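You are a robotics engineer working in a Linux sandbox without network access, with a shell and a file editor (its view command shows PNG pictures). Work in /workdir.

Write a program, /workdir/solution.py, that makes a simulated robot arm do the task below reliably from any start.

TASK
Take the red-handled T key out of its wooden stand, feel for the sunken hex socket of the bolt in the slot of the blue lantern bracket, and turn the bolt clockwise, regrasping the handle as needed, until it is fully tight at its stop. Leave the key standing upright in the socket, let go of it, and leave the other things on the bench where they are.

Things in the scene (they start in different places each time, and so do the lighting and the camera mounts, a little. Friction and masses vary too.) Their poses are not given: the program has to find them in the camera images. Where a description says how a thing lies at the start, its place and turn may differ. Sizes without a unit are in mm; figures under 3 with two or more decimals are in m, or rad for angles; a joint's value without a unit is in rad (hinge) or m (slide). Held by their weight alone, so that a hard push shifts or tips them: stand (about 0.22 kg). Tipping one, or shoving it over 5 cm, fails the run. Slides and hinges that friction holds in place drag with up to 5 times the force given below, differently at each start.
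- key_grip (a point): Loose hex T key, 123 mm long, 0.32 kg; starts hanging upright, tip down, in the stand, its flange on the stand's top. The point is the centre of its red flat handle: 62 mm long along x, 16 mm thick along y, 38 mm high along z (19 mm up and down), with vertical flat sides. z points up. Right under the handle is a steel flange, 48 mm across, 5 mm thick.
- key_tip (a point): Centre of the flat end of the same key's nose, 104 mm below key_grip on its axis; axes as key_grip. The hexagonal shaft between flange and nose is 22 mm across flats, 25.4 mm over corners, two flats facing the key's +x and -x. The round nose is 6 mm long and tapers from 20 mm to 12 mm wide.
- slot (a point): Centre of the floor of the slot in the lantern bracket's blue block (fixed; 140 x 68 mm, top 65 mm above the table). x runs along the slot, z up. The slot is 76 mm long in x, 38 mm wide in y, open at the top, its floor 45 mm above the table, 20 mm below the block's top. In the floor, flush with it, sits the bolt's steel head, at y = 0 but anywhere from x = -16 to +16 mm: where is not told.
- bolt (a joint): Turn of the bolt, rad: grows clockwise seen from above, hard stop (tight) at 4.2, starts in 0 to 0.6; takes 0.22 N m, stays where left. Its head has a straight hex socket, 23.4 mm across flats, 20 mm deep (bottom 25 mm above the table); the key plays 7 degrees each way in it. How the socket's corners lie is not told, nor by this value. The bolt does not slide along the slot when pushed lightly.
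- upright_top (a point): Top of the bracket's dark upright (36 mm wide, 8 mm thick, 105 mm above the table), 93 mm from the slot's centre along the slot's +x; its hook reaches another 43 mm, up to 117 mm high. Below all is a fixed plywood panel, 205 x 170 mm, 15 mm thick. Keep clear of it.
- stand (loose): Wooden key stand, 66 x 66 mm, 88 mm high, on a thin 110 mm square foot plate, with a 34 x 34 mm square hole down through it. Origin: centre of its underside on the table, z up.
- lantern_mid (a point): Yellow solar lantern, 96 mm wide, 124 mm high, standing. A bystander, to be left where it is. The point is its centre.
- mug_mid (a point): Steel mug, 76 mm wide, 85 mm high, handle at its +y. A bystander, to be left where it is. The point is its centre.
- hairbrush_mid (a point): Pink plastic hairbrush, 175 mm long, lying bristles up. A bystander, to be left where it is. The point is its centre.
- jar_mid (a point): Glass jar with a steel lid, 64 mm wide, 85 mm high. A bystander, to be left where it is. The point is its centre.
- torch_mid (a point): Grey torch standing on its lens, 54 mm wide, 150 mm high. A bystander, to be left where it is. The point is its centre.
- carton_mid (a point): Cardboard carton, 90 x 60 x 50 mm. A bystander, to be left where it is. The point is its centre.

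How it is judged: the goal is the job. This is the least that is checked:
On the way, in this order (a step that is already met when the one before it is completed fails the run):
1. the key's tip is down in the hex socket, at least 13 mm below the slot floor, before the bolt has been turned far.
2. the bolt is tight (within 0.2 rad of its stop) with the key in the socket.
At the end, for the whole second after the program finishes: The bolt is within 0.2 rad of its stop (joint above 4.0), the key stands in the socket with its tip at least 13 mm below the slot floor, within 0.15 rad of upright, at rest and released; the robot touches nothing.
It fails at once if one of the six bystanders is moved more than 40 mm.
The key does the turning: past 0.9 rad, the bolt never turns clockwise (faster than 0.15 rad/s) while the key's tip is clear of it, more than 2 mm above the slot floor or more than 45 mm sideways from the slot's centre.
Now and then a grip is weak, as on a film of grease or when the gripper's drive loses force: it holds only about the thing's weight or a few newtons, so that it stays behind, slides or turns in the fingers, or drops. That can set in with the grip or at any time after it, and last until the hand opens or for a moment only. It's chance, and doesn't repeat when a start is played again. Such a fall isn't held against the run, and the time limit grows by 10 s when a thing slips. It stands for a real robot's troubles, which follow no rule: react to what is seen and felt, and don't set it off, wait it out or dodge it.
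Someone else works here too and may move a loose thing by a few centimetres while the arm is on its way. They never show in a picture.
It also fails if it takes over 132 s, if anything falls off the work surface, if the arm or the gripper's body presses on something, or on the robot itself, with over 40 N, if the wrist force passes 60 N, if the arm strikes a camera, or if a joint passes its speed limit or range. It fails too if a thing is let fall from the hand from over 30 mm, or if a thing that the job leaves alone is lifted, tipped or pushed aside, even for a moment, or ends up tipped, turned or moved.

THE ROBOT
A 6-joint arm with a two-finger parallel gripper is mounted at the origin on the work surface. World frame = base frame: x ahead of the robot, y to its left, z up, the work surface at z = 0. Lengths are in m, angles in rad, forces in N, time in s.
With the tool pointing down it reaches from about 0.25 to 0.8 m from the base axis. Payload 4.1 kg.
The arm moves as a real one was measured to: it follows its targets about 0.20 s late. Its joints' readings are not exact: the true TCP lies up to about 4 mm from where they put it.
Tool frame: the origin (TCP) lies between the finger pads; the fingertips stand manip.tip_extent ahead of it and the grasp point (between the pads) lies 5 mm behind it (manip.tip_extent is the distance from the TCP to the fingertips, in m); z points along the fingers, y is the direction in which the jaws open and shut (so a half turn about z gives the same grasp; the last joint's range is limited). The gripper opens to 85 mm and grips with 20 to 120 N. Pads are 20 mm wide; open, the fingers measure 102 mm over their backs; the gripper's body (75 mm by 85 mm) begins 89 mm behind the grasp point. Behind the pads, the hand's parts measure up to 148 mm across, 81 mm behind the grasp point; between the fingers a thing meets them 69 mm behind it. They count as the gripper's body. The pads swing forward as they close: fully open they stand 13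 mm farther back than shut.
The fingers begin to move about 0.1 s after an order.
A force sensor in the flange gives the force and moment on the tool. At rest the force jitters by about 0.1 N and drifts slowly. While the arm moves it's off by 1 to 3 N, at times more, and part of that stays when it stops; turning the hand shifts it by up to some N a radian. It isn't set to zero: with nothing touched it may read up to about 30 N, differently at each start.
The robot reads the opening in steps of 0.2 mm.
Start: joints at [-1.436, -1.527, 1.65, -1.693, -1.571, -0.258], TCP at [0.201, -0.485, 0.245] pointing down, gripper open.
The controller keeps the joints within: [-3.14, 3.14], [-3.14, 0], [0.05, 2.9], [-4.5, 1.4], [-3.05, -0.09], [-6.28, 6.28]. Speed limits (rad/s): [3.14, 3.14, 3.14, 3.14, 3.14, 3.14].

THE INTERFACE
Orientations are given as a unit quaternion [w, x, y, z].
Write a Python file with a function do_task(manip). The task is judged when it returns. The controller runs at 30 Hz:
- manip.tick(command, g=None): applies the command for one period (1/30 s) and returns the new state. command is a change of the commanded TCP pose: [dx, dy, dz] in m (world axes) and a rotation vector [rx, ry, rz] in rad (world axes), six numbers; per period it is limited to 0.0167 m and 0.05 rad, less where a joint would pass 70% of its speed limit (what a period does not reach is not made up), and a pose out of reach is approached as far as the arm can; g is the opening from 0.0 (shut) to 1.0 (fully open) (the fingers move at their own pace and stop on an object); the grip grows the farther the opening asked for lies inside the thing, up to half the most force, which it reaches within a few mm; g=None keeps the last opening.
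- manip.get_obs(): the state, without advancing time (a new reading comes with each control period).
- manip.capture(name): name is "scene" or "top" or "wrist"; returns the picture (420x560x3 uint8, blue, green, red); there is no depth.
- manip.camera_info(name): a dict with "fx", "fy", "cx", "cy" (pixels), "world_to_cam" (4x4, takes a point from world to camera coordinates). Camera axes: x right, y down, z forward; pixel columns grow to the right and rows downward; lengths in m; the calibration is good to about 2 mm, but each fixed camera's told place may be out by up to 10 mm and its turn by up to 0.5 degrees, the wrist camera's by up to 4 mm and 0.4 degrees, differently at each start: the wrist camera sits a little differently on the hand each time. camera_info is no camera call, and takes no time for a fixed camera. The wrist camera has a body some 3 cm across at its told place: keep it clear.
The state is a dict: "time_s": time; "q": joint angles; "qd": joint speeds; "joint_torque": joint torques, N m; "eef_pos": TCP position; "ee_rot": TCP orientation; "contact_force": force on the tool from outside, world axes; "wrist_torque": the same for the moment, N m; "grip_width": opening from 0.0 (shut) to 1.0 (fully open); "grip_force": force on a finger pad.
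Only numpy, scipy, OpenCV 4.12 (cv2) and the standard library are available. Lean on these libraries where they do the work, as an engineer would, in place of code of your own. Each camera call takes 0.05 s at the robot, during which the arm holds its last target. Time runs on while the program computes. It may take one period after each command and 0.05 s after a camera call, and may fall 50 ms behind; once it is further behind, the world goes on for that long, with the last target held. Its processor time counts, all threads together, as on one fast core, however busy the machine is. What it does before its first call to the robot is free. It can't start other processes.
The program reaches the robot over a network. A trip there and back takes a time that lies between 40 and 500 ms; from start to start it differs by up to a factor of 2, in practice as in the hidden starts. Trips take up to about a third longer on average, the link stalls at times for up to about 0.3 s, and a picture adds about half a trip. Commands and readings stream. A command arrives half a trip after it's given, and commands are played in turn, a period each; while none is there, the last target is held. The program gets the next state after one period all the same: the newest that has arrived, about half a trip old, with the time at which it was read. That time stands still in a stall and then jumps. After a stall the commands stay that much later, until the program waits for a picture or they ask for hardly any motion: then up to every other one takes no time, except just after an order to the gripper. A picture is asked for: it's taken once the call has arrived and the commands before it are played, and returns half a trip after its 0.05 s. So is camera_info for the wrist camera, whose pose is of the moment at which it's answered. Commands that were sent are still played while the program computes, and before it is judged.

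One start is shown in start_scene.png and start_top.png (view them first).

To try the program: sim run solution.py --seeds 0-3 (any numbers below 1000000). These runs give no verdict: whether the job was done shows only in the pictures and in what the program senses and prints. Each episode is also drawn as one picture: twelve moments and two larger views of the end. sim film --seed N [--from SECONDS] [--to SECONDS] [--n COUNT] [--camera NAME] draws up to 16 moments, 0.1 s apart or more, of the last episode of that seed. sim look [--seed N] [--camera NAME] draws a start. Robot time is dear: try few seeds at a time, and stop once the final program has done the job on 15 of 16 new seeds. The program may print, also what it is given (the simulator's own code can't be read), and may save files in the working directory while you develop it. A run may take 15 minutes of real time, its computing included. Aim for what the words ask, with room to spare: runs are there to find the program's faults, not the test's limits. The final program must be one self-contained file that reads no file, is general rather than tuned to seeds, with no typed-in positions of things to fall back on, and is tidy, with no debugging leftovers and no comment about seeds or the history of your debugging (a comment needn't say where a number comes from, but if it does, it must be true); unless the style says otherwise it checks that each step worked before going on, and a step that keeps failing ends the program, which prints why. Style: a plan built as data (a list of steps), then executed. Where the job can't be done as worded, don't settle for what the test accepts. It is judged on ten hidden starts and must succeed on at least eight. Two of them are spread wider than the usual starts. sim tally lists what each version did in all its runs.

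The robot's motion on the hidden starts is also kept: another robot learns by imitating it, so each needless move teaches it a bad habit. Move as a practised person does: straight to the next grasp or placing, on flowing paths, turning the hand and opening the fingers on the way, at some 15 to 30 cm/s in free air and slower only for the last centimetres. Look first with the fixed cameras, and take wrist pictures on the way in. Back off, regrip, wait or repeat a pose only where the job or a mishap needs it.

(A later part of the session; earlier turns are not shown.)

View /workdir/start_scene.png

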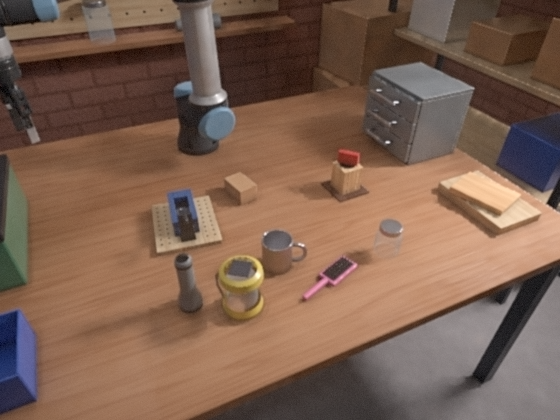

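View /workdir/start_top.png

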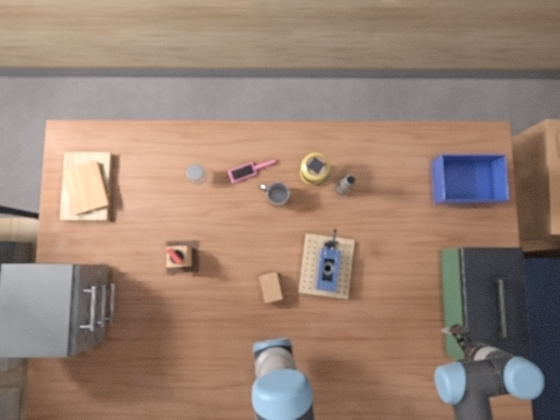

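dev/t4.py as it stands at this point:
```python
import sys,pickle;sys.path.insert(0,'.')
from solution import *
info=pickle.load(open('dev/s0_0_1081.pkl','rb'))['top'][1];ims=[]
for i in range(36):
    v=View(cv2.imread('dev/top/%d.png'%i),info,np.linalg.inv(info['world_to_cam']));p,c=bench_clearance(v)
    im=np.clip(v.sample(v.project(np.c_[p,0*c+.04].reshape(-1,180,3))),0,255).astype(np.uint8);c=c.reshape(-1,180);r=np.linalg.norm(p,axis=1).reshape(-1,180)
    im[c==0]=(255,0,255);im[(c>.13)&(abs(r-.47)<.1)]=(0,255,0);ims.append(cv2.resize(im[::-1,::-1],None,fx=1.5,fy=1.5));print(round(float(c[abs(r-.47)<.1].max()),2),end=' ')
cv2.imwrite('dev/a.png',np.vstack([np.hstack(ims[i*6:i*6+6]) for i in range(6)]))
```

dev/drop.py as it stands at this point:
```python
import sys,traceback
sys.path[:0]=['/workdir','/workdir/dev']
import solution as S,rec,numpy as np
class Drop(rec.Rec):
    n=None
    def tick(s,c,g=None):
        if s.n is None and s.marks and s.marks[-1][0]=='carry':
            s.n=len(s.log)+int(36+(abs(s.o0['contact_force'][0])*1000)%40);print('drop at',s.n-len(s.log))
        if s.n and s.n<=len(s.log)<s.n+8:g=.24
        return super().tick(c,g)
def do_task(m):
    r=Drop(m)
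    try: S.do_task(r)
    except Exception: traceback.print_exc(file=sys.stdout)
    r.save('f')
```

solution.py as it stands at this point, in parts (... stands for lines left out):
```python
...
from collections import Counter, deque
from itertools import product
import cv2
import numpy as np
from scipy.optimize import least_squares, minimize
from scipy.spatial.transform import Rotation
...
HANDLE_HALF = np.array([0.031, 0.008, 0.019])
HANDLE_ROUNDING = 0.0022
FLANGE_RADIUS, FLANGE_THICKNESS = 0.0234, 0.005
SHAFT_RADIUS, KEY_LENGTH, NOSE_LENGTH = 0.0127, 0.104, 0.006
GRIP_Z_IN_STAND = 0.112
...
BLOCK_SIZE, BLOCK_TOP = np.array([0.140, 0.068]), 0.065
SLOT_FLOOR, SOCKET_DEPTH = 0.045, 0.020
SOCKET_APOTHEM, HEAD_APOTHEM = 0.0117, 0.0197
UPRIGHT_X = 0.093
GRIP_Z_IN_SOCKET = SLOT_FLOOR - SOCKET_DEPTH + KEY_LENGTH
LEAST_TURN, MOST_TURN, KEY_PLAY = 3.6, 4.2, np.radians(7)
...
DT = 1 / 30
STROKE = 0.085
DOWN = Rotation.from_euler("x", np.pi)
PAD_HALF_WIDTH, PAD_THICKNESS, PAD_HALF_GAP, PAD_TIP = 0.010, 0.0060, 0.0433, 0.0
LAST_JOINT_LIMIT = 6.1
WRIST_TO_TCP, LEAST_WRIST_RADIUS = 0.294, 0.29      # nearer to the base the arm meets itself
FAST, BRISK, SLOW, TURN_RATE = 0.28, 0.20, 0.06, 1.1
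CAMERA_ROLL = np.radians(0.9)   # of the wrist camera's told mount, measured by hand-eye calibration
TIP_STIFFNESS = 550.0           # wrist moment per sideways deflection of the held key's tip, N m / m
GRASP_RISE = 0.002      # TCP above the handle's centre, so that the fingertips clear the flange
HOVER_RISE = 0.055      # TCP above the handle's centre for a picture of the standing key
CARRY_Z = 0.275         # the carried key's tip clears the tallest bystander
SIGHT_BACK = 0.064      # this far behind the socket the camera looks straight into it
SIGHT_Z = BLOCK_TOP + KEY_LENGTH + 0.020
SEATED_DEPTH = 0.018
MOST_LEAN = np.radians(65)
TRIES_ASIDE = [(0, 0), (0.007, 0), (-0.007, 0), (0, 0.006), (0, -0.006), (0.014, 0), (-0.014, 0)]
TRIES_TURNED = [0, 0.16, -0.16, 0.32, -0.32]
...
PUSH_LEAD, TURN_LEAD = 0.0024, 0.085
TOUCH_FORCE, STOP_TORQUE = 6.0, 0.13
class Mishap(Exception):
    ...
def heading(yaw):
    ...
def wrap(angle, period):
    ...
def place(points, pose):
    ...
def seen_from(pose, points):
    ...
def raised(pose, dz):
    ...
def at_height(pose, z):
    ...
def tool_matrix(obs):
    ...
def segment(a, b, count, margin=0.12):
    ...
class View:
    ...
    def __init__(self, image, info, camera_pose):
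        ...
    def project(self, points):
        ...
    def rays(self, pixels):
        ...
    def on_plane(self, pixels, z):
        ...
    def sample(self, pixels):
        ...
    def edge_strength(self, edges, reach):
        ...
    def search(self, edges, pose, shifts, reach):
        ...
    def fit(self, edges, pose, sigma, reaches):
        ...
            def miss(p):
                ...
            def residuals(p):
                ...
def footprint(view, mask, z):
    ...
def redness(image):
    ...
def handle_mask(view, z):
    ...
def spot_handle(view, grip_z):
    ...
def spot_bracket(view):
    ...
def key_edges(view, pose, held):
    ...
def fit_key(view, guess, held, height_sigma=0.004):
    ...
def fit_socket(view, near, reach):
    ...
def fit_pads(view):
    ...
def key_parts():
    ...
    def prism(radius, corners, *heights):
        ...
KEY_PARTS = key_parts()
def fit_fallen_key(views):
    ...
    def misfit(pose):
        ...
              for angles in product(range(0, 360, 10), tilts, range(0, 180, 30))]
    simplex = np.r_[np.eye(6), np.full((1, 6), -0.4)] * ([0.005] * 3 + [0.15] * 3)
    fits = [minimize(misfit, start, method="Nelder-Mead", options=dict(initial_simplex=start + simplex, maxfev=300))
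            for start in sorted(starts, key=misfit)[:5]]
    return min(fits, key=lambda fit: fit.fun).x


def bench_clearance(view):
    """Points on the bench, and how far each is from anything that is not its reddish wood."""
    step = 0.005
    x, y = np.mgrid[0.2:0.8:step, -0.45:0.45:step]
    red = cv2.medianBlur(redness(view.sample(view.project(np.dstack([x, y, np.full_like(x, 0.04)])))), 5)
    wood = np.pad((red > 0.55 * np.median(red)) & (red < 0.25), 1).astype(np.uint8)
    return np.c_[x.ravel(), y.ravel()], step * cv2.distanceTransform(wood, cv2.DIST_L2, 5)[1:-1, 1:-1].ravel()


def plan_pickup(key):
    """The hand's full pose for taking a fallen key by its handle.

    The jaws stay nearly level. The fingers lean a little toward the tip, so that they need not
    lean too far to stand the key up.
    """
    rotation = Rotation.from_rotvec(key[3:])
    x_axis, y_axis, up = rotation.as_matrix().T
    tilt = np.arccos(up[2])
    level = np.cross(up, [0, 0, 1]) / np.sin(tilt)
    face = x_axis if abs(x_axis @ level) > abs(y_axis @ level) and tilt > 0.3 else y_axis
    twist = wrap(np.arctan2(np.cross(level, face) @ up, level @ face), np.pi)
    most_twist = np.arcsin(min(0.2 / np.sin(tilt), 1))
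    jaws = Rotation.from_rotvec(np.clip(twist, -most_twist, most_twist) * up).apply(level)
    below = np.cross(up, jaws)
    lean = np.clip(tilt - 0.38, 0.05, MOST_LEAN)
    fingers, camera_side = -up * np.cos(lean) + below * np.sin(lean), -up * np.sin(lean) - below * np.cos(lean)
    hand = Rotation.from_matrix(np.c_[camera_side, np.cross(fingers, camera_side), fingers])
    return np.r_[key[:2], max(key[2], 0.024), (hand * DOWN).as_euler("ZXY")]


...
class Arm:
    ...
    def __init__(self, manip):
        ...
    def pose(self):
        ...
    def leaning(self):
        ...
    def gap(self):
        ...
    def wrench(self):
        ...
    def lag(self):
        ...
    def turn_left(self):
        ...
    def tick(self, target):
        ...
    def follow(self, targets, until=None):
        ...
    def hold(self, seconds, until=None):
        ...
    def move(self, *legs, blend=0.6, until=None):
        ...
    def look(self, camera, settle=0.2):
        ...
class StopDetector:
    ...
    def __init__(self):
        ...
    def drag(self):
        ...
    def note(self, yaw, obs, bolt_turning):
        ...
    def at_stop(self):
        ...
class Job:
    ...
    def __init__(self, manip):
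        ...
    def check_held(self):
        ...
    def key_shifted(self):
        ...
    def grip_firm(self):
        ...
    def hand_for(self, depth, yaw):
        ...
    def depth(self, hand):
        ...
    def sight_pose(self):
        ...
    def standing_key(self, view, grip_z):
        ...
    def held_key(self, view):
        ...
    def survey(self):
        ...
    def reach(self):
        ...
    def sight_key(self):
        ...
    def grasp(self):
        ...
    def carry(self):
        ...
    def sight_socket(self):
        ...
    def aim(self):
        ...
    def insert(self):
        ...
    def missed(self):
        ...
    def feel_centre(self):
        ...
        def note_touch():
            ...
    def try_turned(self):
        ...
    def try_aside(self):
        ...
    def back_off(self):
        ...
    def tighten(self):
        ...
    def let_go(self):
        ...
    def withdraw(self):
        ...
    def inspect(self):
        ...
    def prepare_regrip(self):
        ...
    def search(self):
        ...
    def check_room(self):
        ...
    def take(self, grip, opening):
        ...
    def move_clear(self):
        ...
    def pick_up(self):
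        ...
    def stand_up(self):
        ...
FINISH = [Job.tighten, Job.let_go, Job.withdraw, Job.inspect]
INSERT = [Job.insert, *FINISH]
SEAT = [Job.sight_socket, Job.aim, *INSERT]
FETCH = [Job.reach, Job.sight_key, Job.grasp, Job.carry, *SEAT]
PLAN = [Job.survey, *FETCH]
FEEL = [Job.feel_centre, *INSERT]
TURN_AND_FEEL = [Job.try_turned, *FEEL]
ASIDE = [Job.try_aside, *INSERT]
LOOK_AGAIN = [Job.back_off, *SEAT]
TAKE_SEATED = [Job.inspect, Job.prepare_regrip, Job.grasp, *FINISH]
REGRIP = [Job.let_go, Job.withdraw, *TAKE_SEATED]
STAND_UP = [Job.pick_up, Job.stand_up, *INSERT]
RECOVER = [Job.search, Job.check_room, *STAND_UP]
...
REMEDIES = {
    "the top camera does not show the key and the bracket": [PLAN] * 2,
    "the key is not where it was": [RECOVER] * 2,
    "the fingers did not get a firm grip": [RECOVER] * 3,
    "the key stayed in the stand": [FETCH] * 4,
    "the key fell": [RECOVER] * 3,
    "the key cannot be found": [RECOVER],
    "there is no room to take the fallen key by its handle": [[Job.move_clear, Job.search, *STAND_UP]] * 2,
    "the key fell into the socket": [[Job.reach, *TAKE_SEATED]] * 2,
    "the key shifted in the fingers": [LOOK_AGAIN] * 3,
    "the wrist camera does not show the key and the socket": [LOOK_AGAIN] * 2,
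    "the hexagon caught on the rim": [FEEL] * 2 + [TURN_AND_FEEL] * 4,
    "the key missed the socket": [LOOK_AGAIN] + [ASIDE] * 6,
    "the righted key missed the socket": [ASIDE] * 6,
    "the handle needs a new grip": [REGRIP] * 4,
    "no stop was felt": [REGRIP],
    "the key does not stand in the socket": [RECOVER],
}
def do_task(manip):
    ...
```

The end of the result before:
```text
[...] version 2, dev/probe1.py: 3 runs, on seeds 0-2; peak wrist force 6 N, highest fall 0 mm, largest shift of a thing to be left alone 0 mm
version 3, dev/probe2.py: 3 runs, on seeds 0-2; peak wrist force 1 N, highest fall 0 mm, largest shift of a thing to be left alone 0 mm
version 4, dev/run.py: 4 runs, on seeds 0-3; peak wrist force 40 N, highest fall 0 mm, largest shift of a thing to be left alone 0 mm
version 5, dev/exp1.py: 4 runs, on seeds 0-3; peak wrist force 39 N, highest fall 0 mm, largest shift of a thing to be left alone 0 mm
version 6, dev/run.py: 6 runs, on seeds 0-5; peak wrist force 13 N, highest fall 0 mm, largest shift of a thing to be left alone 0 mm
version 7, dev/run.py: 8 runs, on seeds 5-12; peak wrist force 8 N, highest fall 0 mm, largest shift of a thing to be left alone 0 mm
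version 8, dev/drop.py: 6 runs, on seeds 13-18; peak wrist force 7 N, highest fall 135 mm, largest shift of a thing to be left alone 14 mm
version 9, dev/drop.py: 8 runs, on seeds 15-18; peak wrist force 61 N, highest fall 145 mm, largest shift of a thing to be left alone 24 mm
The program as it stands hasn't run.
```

```bash
cd /workdir && python3 -c "
import cv2,numpy as np
ims=[cv2.imread('dev/top/%d.png'%i) for i in (6,21,24,16,18,3)]
cv2.imwrite('dev/a.png',np.vstack([np.hstack(ims[:3]),np.hstack(ims[3:])]))"
```

View /workdir/dev/a.png

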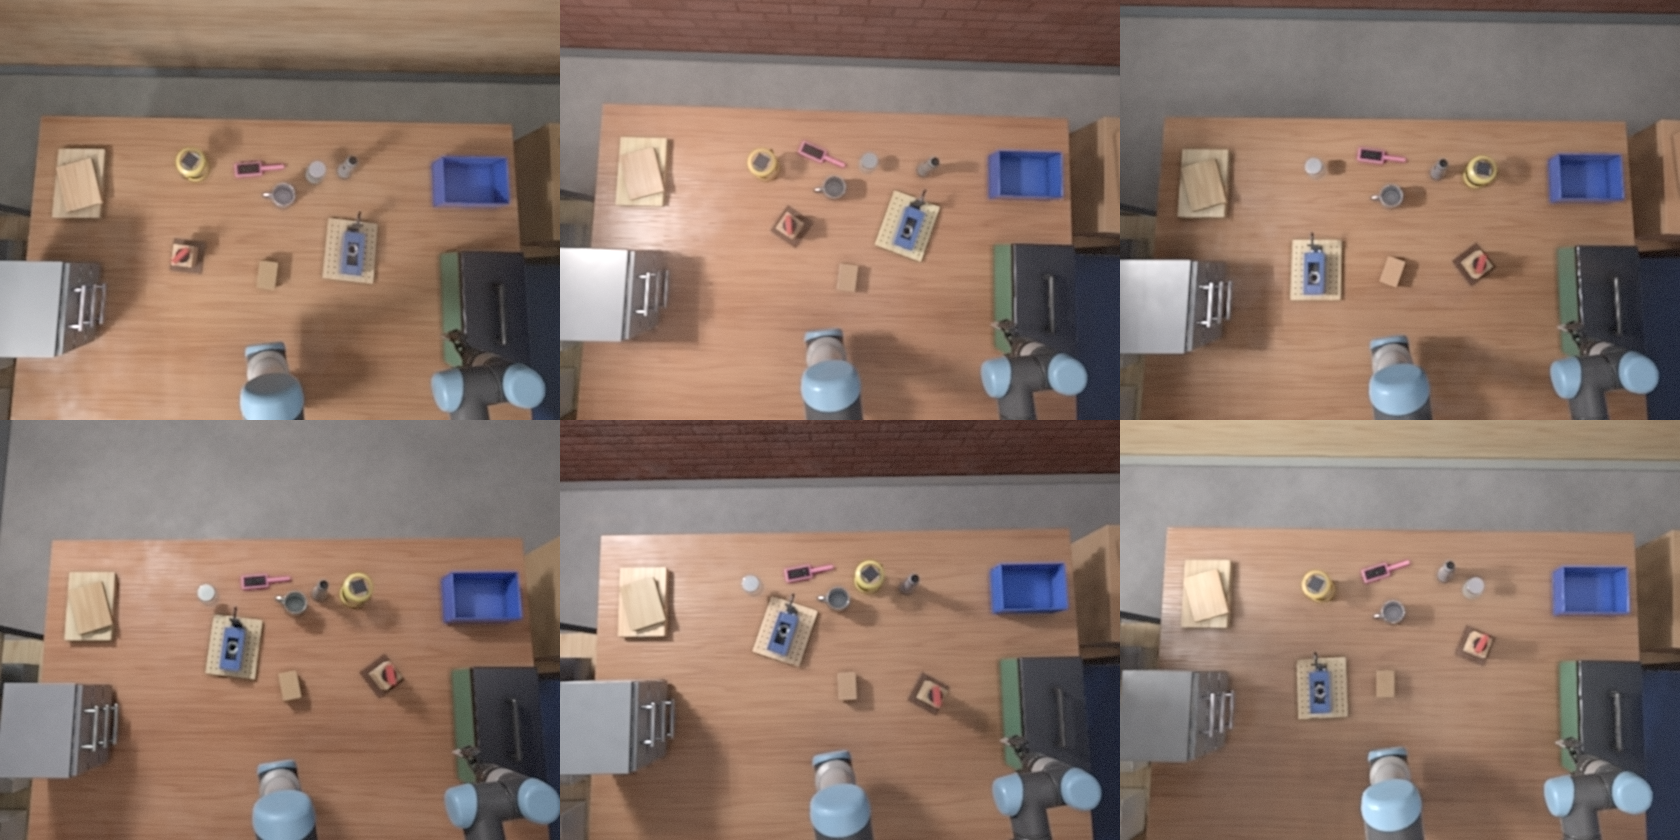

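```bash
cd /workdir && python3 - <<'E'
s=open('solution.py').read()
a=s.index('def bench_clearance');b=s.index('def plan_pickup')
s=s[:a]+'''def bench_clearance(view):
    """Points on the bench, and how far each is from any sharp edge or hue that is not the wood's."""
    step = 0.005
    x, y = np.mgrid[0.2:0.8:step, -0.45:0.45:step]
    bench = np.log(np.maximum(view.sample(view.project(np.dstack([x, y, np.full_like(x, 0.04)]))), 0) + 10)
    hue = cv2.blur(np.diff(bench, axis=2), (3, 3))
    odd_hue = np.linalg.norm(hue - np.median(hue, axis=(0, 1)), axis=2) > 0.13
    sharp = np.hypot(*np.gradient(cv2.blur(bench[..., 1], (2, 2)))) > 0.055
    wood = np.pad(1 - cv2.medianBlur(np.uint8(odd_hue | sharp), 3), 1)
    return np.c_[x.ravel(), y.ravel()], step * cv2.distanceTransform(wood, cv2.DIST_L2, 5)[1:-1, 1:-1].ravel()


'''+s[b:]
open('solution.py','w').write(s)
E
python3 dev/t4.py
```

View /workdir/dev/a.png

```text
0.15 0.13 0.15 0.16 0.16 0.15 0.11 0.14 0.14 0.13 0.16 0.12 0.16 0.16 0.13 0.16 0.13 0.12 0.15 0.11 0.15 0.16 0.11 0.14 0.1 0.13 0.16 0.17 0.17 0.14 0.16 0.16 0.15 0.15 0.14 0.14
```

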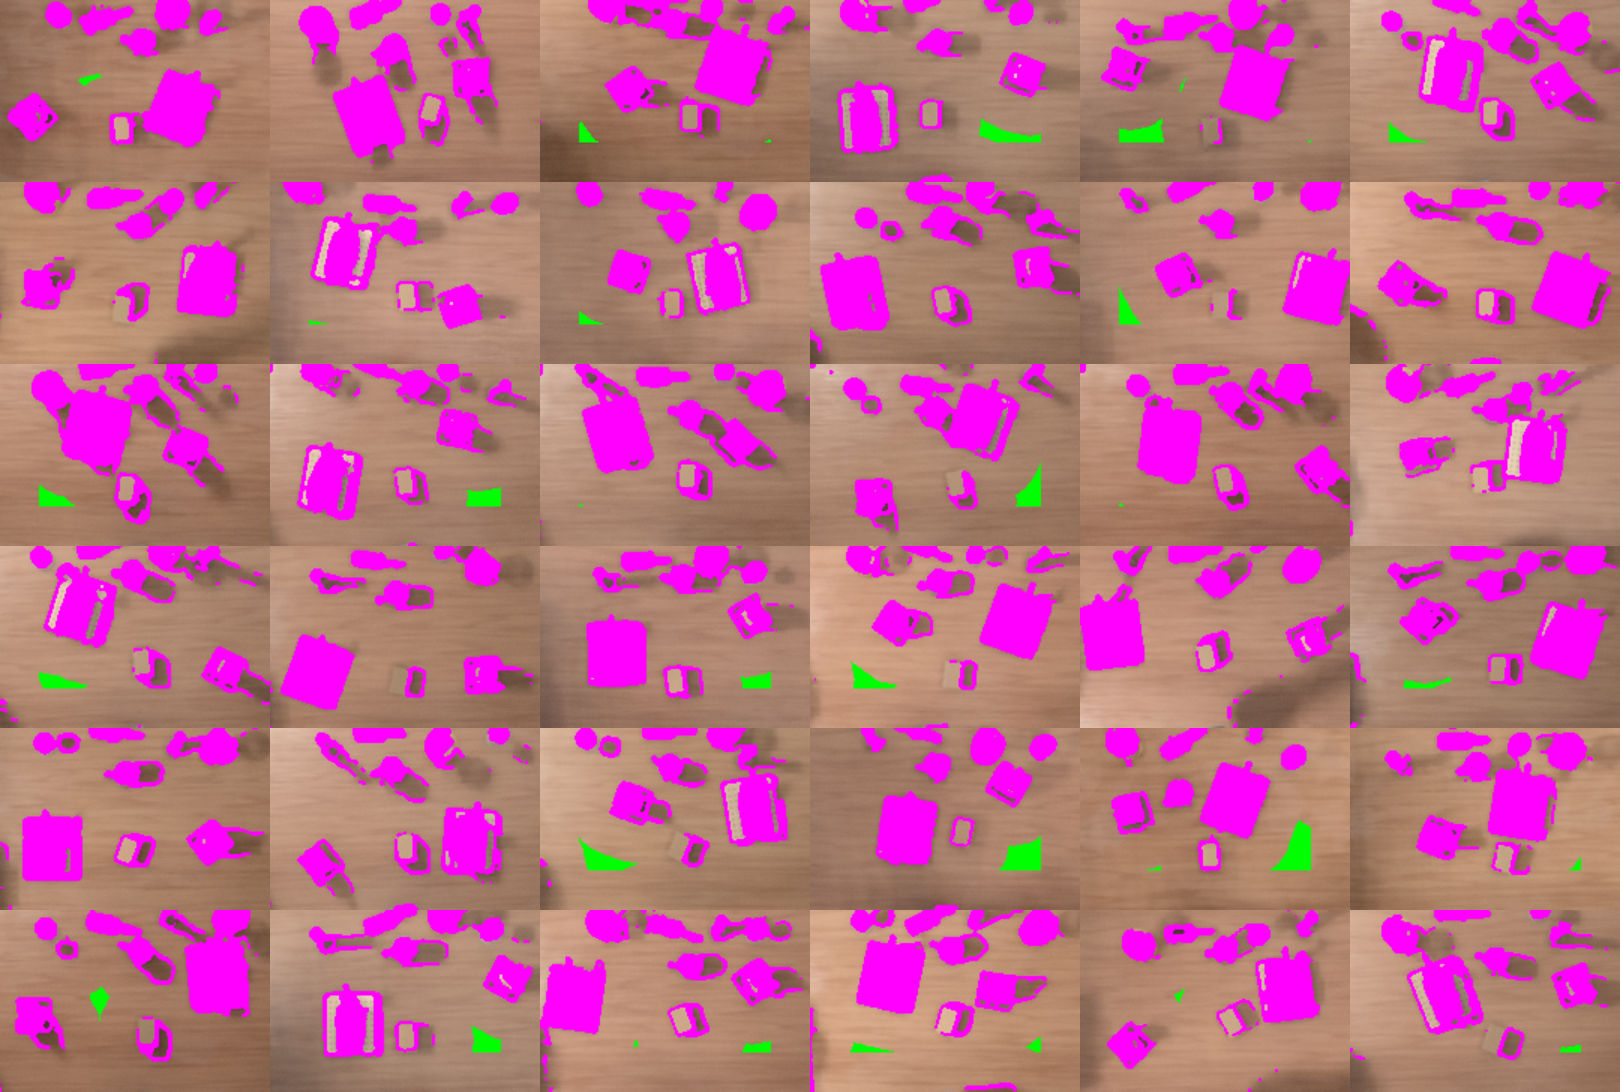

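```bash
cd /workdir && sed -i 's/x, y = np.mgrid\[0.2:0.8:step, -0.45:0.45:step\]/x, y = np.mgrid[0.16:0.8:step, -0.48:0.48:step]/' solution.py && time sim run dev/drop.py --seeds 15-18
```

```text
seed 15: ran (98.78 s, 1.47 s of it while the program computed)
  peaks (forces smoothed over 0.04 s; joint_speed as a share of its limit): {'wrist_N': 14.23, 'joint_speed': 0.46}
  printed:
      pads [ 0.417  -4.6931 -2.9038 12.1036] 0.82
      key [0.3748 0.2519 0.1127 0.0589] 0.7796610169491526
      moved [  6.141    1.322    0.6968 -37.9517]
    drop at 69
    10.2 s, carry: the key fell
      fallen [ 0.3845 -0.1593  0.0286] [-160.2436   79.0206  117.5726]
      room 0.06
    18.1 s, check_room: there is no room to take the fallen key by its handle
      picked 0.020314402810304447 [-3.7463  1.794  14.7869  0.5024  1.0987  0.0061]
      fallen [ 0.3269 -0.2786  0.0245] [-122.9458   77.9661  117.2328]
      picked 0.05859923887587822 [ 1.7303  1.9778 11.9223  1.3884 -1.7404  0.062 ]
      in hand [-0.3714 -0.     -0.1922] [-74.6635  56.2034]
      blocked 0.0012354376767629636 [-0.2615 -0.4603  6.8058 -1.3279  1.0883 -0.1445]
    58.7 s, insert: the righted key missed the socket
      blocked 0.0008235267707578163 [-1.472  -2.6584  6.8734 -2.012   1.4237 -0.0202]
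    61.0 s, insert: the righted key missed the socket
      blocked 0.006806963806632545 [-1.5752  1.2338  6.593  -0.9942  1.3236 -0.5351]
    65.0 s, insert: the hexagon caught on the rim
      felt [-1.049 -1.167  0.   ] 4.268407567852721 28 0.6354035908056582
      blocked 0.00585277925374122 [-2.6472  1.8365  6.3876 -0.8374  1.6986 -0.8848]
    68.5 s, insert: the hexagon caught on the rim
      felt [-1.0634  0.0578  0.    ] 3.7859840581133453 20 0.45045761896051706
      blocked 0.005941283717655645 [-2.0113  2.1714  6.1186 -0.7641  1.4454 -0.741 ]
    72.1 s, insert: the hexagon caught on the rim
      felt [-0.4521  3.8555  0.    ] 2.414744996425652 20 0.21983922107023926
      blocked 0.005651293421435966 [-0.0938  1.3745  6.1133 -0.8368  1.0626 -0.4606]
    77.3 s, insert: the hexagon caught on the rim
    81.6 s, feel_centre: the righted key missed the socket
      blocked 0.005617772901583518 [ 0.1183 -1.0268  6.6252 -1.6164  1.2002 -0.0271]
    85.1 s, insert: the hexagon caught on the rim
    89.5 s, feel_centre: the righted key missed the socket
      blocked 0.0001747100951872923 [-1.1948  0.6071  7.0728 -1.1338  1.6639 -0.6109]
    91.8 s, insert: the righted key missed the socket
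      blocked -0.0018821770818863207 [-2.4574 -4.033   6.1126 -2.0333  1.9518 -0.6971]
    93.8 s, insert: the righted key missed the socket
      blocked -0.0001517003737769632 [-0.5338  3.3369  6.262  -0.3517  1.3658 -0.5514]
    97.1 s, insert: the righted key missed the socket
    No remedy is left: giving up.
    /workdir/dev/runs/f_32_65.pkl
seed 16: ran (90.11 s, 1.38 s of it while the program computed)
  peaks (forces smoothed over 0.04 s; joint_speed as a share of its limit): {'wrist_N': 18.38, 'joint_speed': 0.43}
  printed:
      pads [-2.0817 -1.7533 -0.9151 16.5333] 0.58
      key [ 0.4595 -0.3324  0.1135  0.1509] 0.8813559322033898
      moved [ 11.761    1.7271   1.5162 -49.8713]
    drop at 61
    9.1 s, carry: the key fell
      fallen [ 0.6011 -0.016   0.03  ] [ 64.0225  77.7028 122.86  ]
      room 0.031984497
    17.8 s, check_room: there is no room to take the fallen key by its handle
      picked 0.02109572599531616 [-1.8671  1.1545 10.9674  0.254   0.7893 -0.0047]
      fallen [0.2622 0.275  0.0295] [129.3749  77.6955 118.6904]
      picked 0.058755503512880565 [-3.4408  2.201  18.5101 -1.967   0.4192 -0.4573]
      in hand [-0.3253 -0.     -0.0441] [-73.0845  55.907 ]
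      blocked 0.006998988624319036 [ 0.2771 -0.7597  6.6746  1.2703  0.9201  0.1592]
    67.5 s, insert: the hexagon caught on the rim
      felt [-0.2306 -0.196   0.    ] 2.5227369173998118 40 0.607639917852729
      blocked 0.0060295943218665006 [-0.1574 -0.5939  6.4886  1.2798  0.9296  0.1613]
    71.4 s, insert: the hexagon caught on the rim
      felt [-0.1402 -0.0111  0.    ] 2.4912232223440247 36 0.6424601673693884
      blocked 0.005961146013742004 [ 0.3205 -0.9561  6.8396  1.2436  0.9008  0.1654]
    75.3 s, insert: the hexagon caught on the rim
    79.8 s, feel_centre: the righted key missed the socket
      blocked -0.0016939349748944276 [ 0.3137 -1.3379  6.2239  1.1715  0.9619  0.2844]
    81.0 s, insert: the righted key missed the socket
      blocked -0.0044310045043403955 [ 0.191  -0.9921  6.0111  1.1653  0.9467  0.2753]
    82.4 s, insert: the righted key missed the socket
      blocked -0.007120198179611075 [-0.1061 -0.8523  6.3937  1.1679  0.9629  0.2636]
    83.7 s, insert: the righted key missed the socket
      blocked -0.00987753733119973 [ 0.6567 -0.8051  6.1533  1.1592  0.958   0.25  ]
    85.0 s, insert: the righted key missed the socket
      blocked -0.012634160630900285 [0.2396 0.8758 6.0209 1.5468 0.9567 0.0266]
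    86.5 s, insert: the righted key missed the socket
      blocked -0.01539953160153085 [ 0.6114 -1.1037  6.3542  1.1642  1.0063  0.2996]
    88.3 s, insert: the righted key missed the socket
    No remedy is left: giving up.
    /workdir/dev/runs/f_83_90.pkl
seed 17: ran (94.66 s, 1.32 s of it while the program computed)
  peaks (forces smoothed over 0.04 s; joint_speed as a share of its limit): {'wrist_N': 22.96, 'joint_speed': 0.61}
  printed:
      pads [ 2.1569 -1.2976 -3.035  19.0302] 0.83
      key [ 0.4869  0.2193  0.1112 -0.2922] 0.8135593220338984
      moved [13.5611 -4.4947 -0.7524 -2.5074]
    drop at 42
    9.0 s, carry: the key fell
      fallen [0.5529 0.0091 0.0284] [-56.6368  79.0898  59.2358]
      room 0.028969
    16.2 s, check_room: there is no room to take the fallen key by its handle
      picked 0.020158138173302108 [-1.8551  0.2056  7.7789  0.164   0.5401  0.0093]
      fallen [0.3321 0.2782 0.0298] [-45.4039  84.5748  60.4705]
      picked 0.058755503512880565 [ 3.1035 -4.5332 19.5602 -0.3421  1.9131  0.4223]
      in hand [-0.312 -0.    -0.319] [-107.9718   62.8398]
      blocked -0.0118029011588872 [-0.7611  2.7113  7.2451 -1.0163  0.982  -0.4893]
    57.8 s, insert: the righted key missed the socket
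      blocked 0.008251210575079923 [ 1.0098  1.8187  6.7812 -1.0702  0.5027  0.0592]
    64.6 s, insert: the hexagon caught on the rim
      felt [ 0.9694 -1.4207  0.    ] 2.2901612314266657 23 0.6741254391035064
      blocked 0.006134934888093048 [ 0.0532  2.8465  6.9846 -1.1588  1.0003 -0.3839]
    68.2 s, insert: the hexagon caught on the rim
      felt [-0.0877 -1.7733  0.    ] 4.238779465766035 36 0.8043655638255734
      blocked 0.0060323287962623885 [-3.7645  5.1662  6.5259 -0.7037  1.8562 -1.4942]
    71.8 s, insert: the hexagon caught on the rim
      felt [0.2172 1.0537 0.    ] 4.157768010530752 21 0.8687489066798879
      blocked 0.005084327026146108 [-0.2913  3.5423  6.6678 -0.8604  0.8833 -0.4692]
    76.6 s, insert: the hexagon caught on the rim
      felt [-0.3028  0.8648  0.    ] 2.6963573108455368 72 1.1582243531386656
      blocked 0.006823243800390229 [ 0.8745  3.5297  6.853  -0.6789  1.1413 -0.3912]
    82.0 s, insert: the hexagon caught on the rim
      felt [ 3.058  -0.2779  0.    ] 2.524552033648828 36 0.8955291871523849
      blocked 0.005376276169823164 [ 4.0613  1.0383  6.6312 -1.6144 -0.1577  0.7507]
    87.5 s, insert: the hexagon caught on the rim
      felt [0.408  0.8392 0.    ] 4.073373424457562 73 0.9266711065742449
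      blocked 0.005968041729358216 [ 7.0647 -0.9916  6.9549 -1.6303  0.5439  1.5486]
    93.1 s, insert: the hexagon caught on the rim
    No remedy is left: giving up.
    /workdir/dev/runs/f_188_65.pkl
seed 18: ran (102.8 s, 1.55 s of it while the program computed)
  peaks (forces smoothed over 0.04 s; joint_speed as a share of its limit): {'wrist_N': 17.41, 'joint_speed': 0.65}
  printed:
      pads [-1.922  -0.2922 -3.7998 16.17  ] 0.68
      key [ 0.364  -0.3136  0.1106  0.0592] 0.8559322033898306
      moved [ -3.4589 -11.8876  -1.3671 -64.3451]
    drop at 49
    7.9 s, carry: the key fell
      fallen [ 0.4804 -0.0541  0.0259] [ 54.1176  80.4154 126.9938]
      room 0.0529535
    15.1 s, check_room: there is no room to take the fallen key by its handle
      picked 0.020158138173302108 [-3.9129  2.2667 16.4758  0.6266  1.3269  0.037 ]
      fallen [0.2983 0.2283 0.0275] [119.7486  78.8419 120.673 ]
      picked 0.058286709601873536 [-2.4419  0.9581 16.6801 -2.188   0.453  -0.3318]
      in hand [-0.4964 -0.     -0.0509] [-71.0312  57.0476]
      blocked 0.006837115570906847 [-0.8389 -0.134   7.0478  1.5255 -0.0949  0.1973]
    60.6 s, insert: the hexagon caught on the rim
      felt [-0.3423  0.6658  0.    ] 3.1437954656916096 51 0.6402925704584779
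      blocked 0.0059208656795932905 [-1.4103  0.0931  6.3757  1.4012 -0.1027  0.1985]
    64.2 s, insert: the hexagon caught on the rim
      felt [-0.0881  0.7968  0.    ] 3.0823198354551717 51 0.6893082716040205
      blocked 0.0059202356597745885 [-1.0632  0.39    6.2115  1.4881 -0.0864  0.2347]
    67.8 s, insert: the hexagon caught on the rim
      felt [0.1582 0.612  0.    ] 2.046188500210293 49 1.1252708767914712
      blocked 0.005882792669497977 [ 0.4586  0.1434  6.6485  1.6635 -0.1334  0.0934]
    73.0 s, insert: the hexagon caught on the rim
    77.3 s, feel_centre: the righted key missed the socket
      blocked 0.0027071911483472163 [ 1.9529  0.9957  6.0124  1.7013 -0.3849 -0.1238]
    80.0 s, insert: the hexagon caught on the rim
    84.5 s, feel_centre: the righted key missed the socket
      blocked -8.343910923533848e-05 [ 0.4661 -0.5109  6.0633  1.4417 -0.1009  0.1675]
    86.7 s, insert: the righted key missed the socket
      blocked 0.00482502179327104 [-0.2393 -0.2095  6.2065  1.3986  0.0415  0.3313]
    90.2 s, insert: the hexagon caught on the rim
    94.8 s, feel_centre: the righted key missed the socket
      blocked -0.0006106497125197888 [ 0.6571 -0.7685  6.0928  1.1785 -0.0873  0.223 ]
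    96.8 s, insert: the righted key missed the socket
      blocked -0.0016241791657442598 [ 1.2892  0.7359  6.1779  1.4951 -0.2002  0.2973]
    98.9 s, insert: the righted key missed the socket
      blocked -0.003882253474066099 [-1.827  -3.9798  6.0008  0.5176  0.3404  0.2571]
    101.2 s, insert: the righted key missed the socket
    No remedy is left: giving up.
    /workdir/dev/runs/f_80_10.pkl
seed 15 drawn, picture: /workdir/pics/film_47_15.png
seed 16 drawn, picture: /workdir/pics/film_47_16.png
seed 17 drawn, picture: /workdir/pics/film_47_17.png
seed 18 drawn, picture: /workdir/pics/film_47_18.png
4 run

real	2m3.157s
user	0m0.030s
sys	0m0.005s
```

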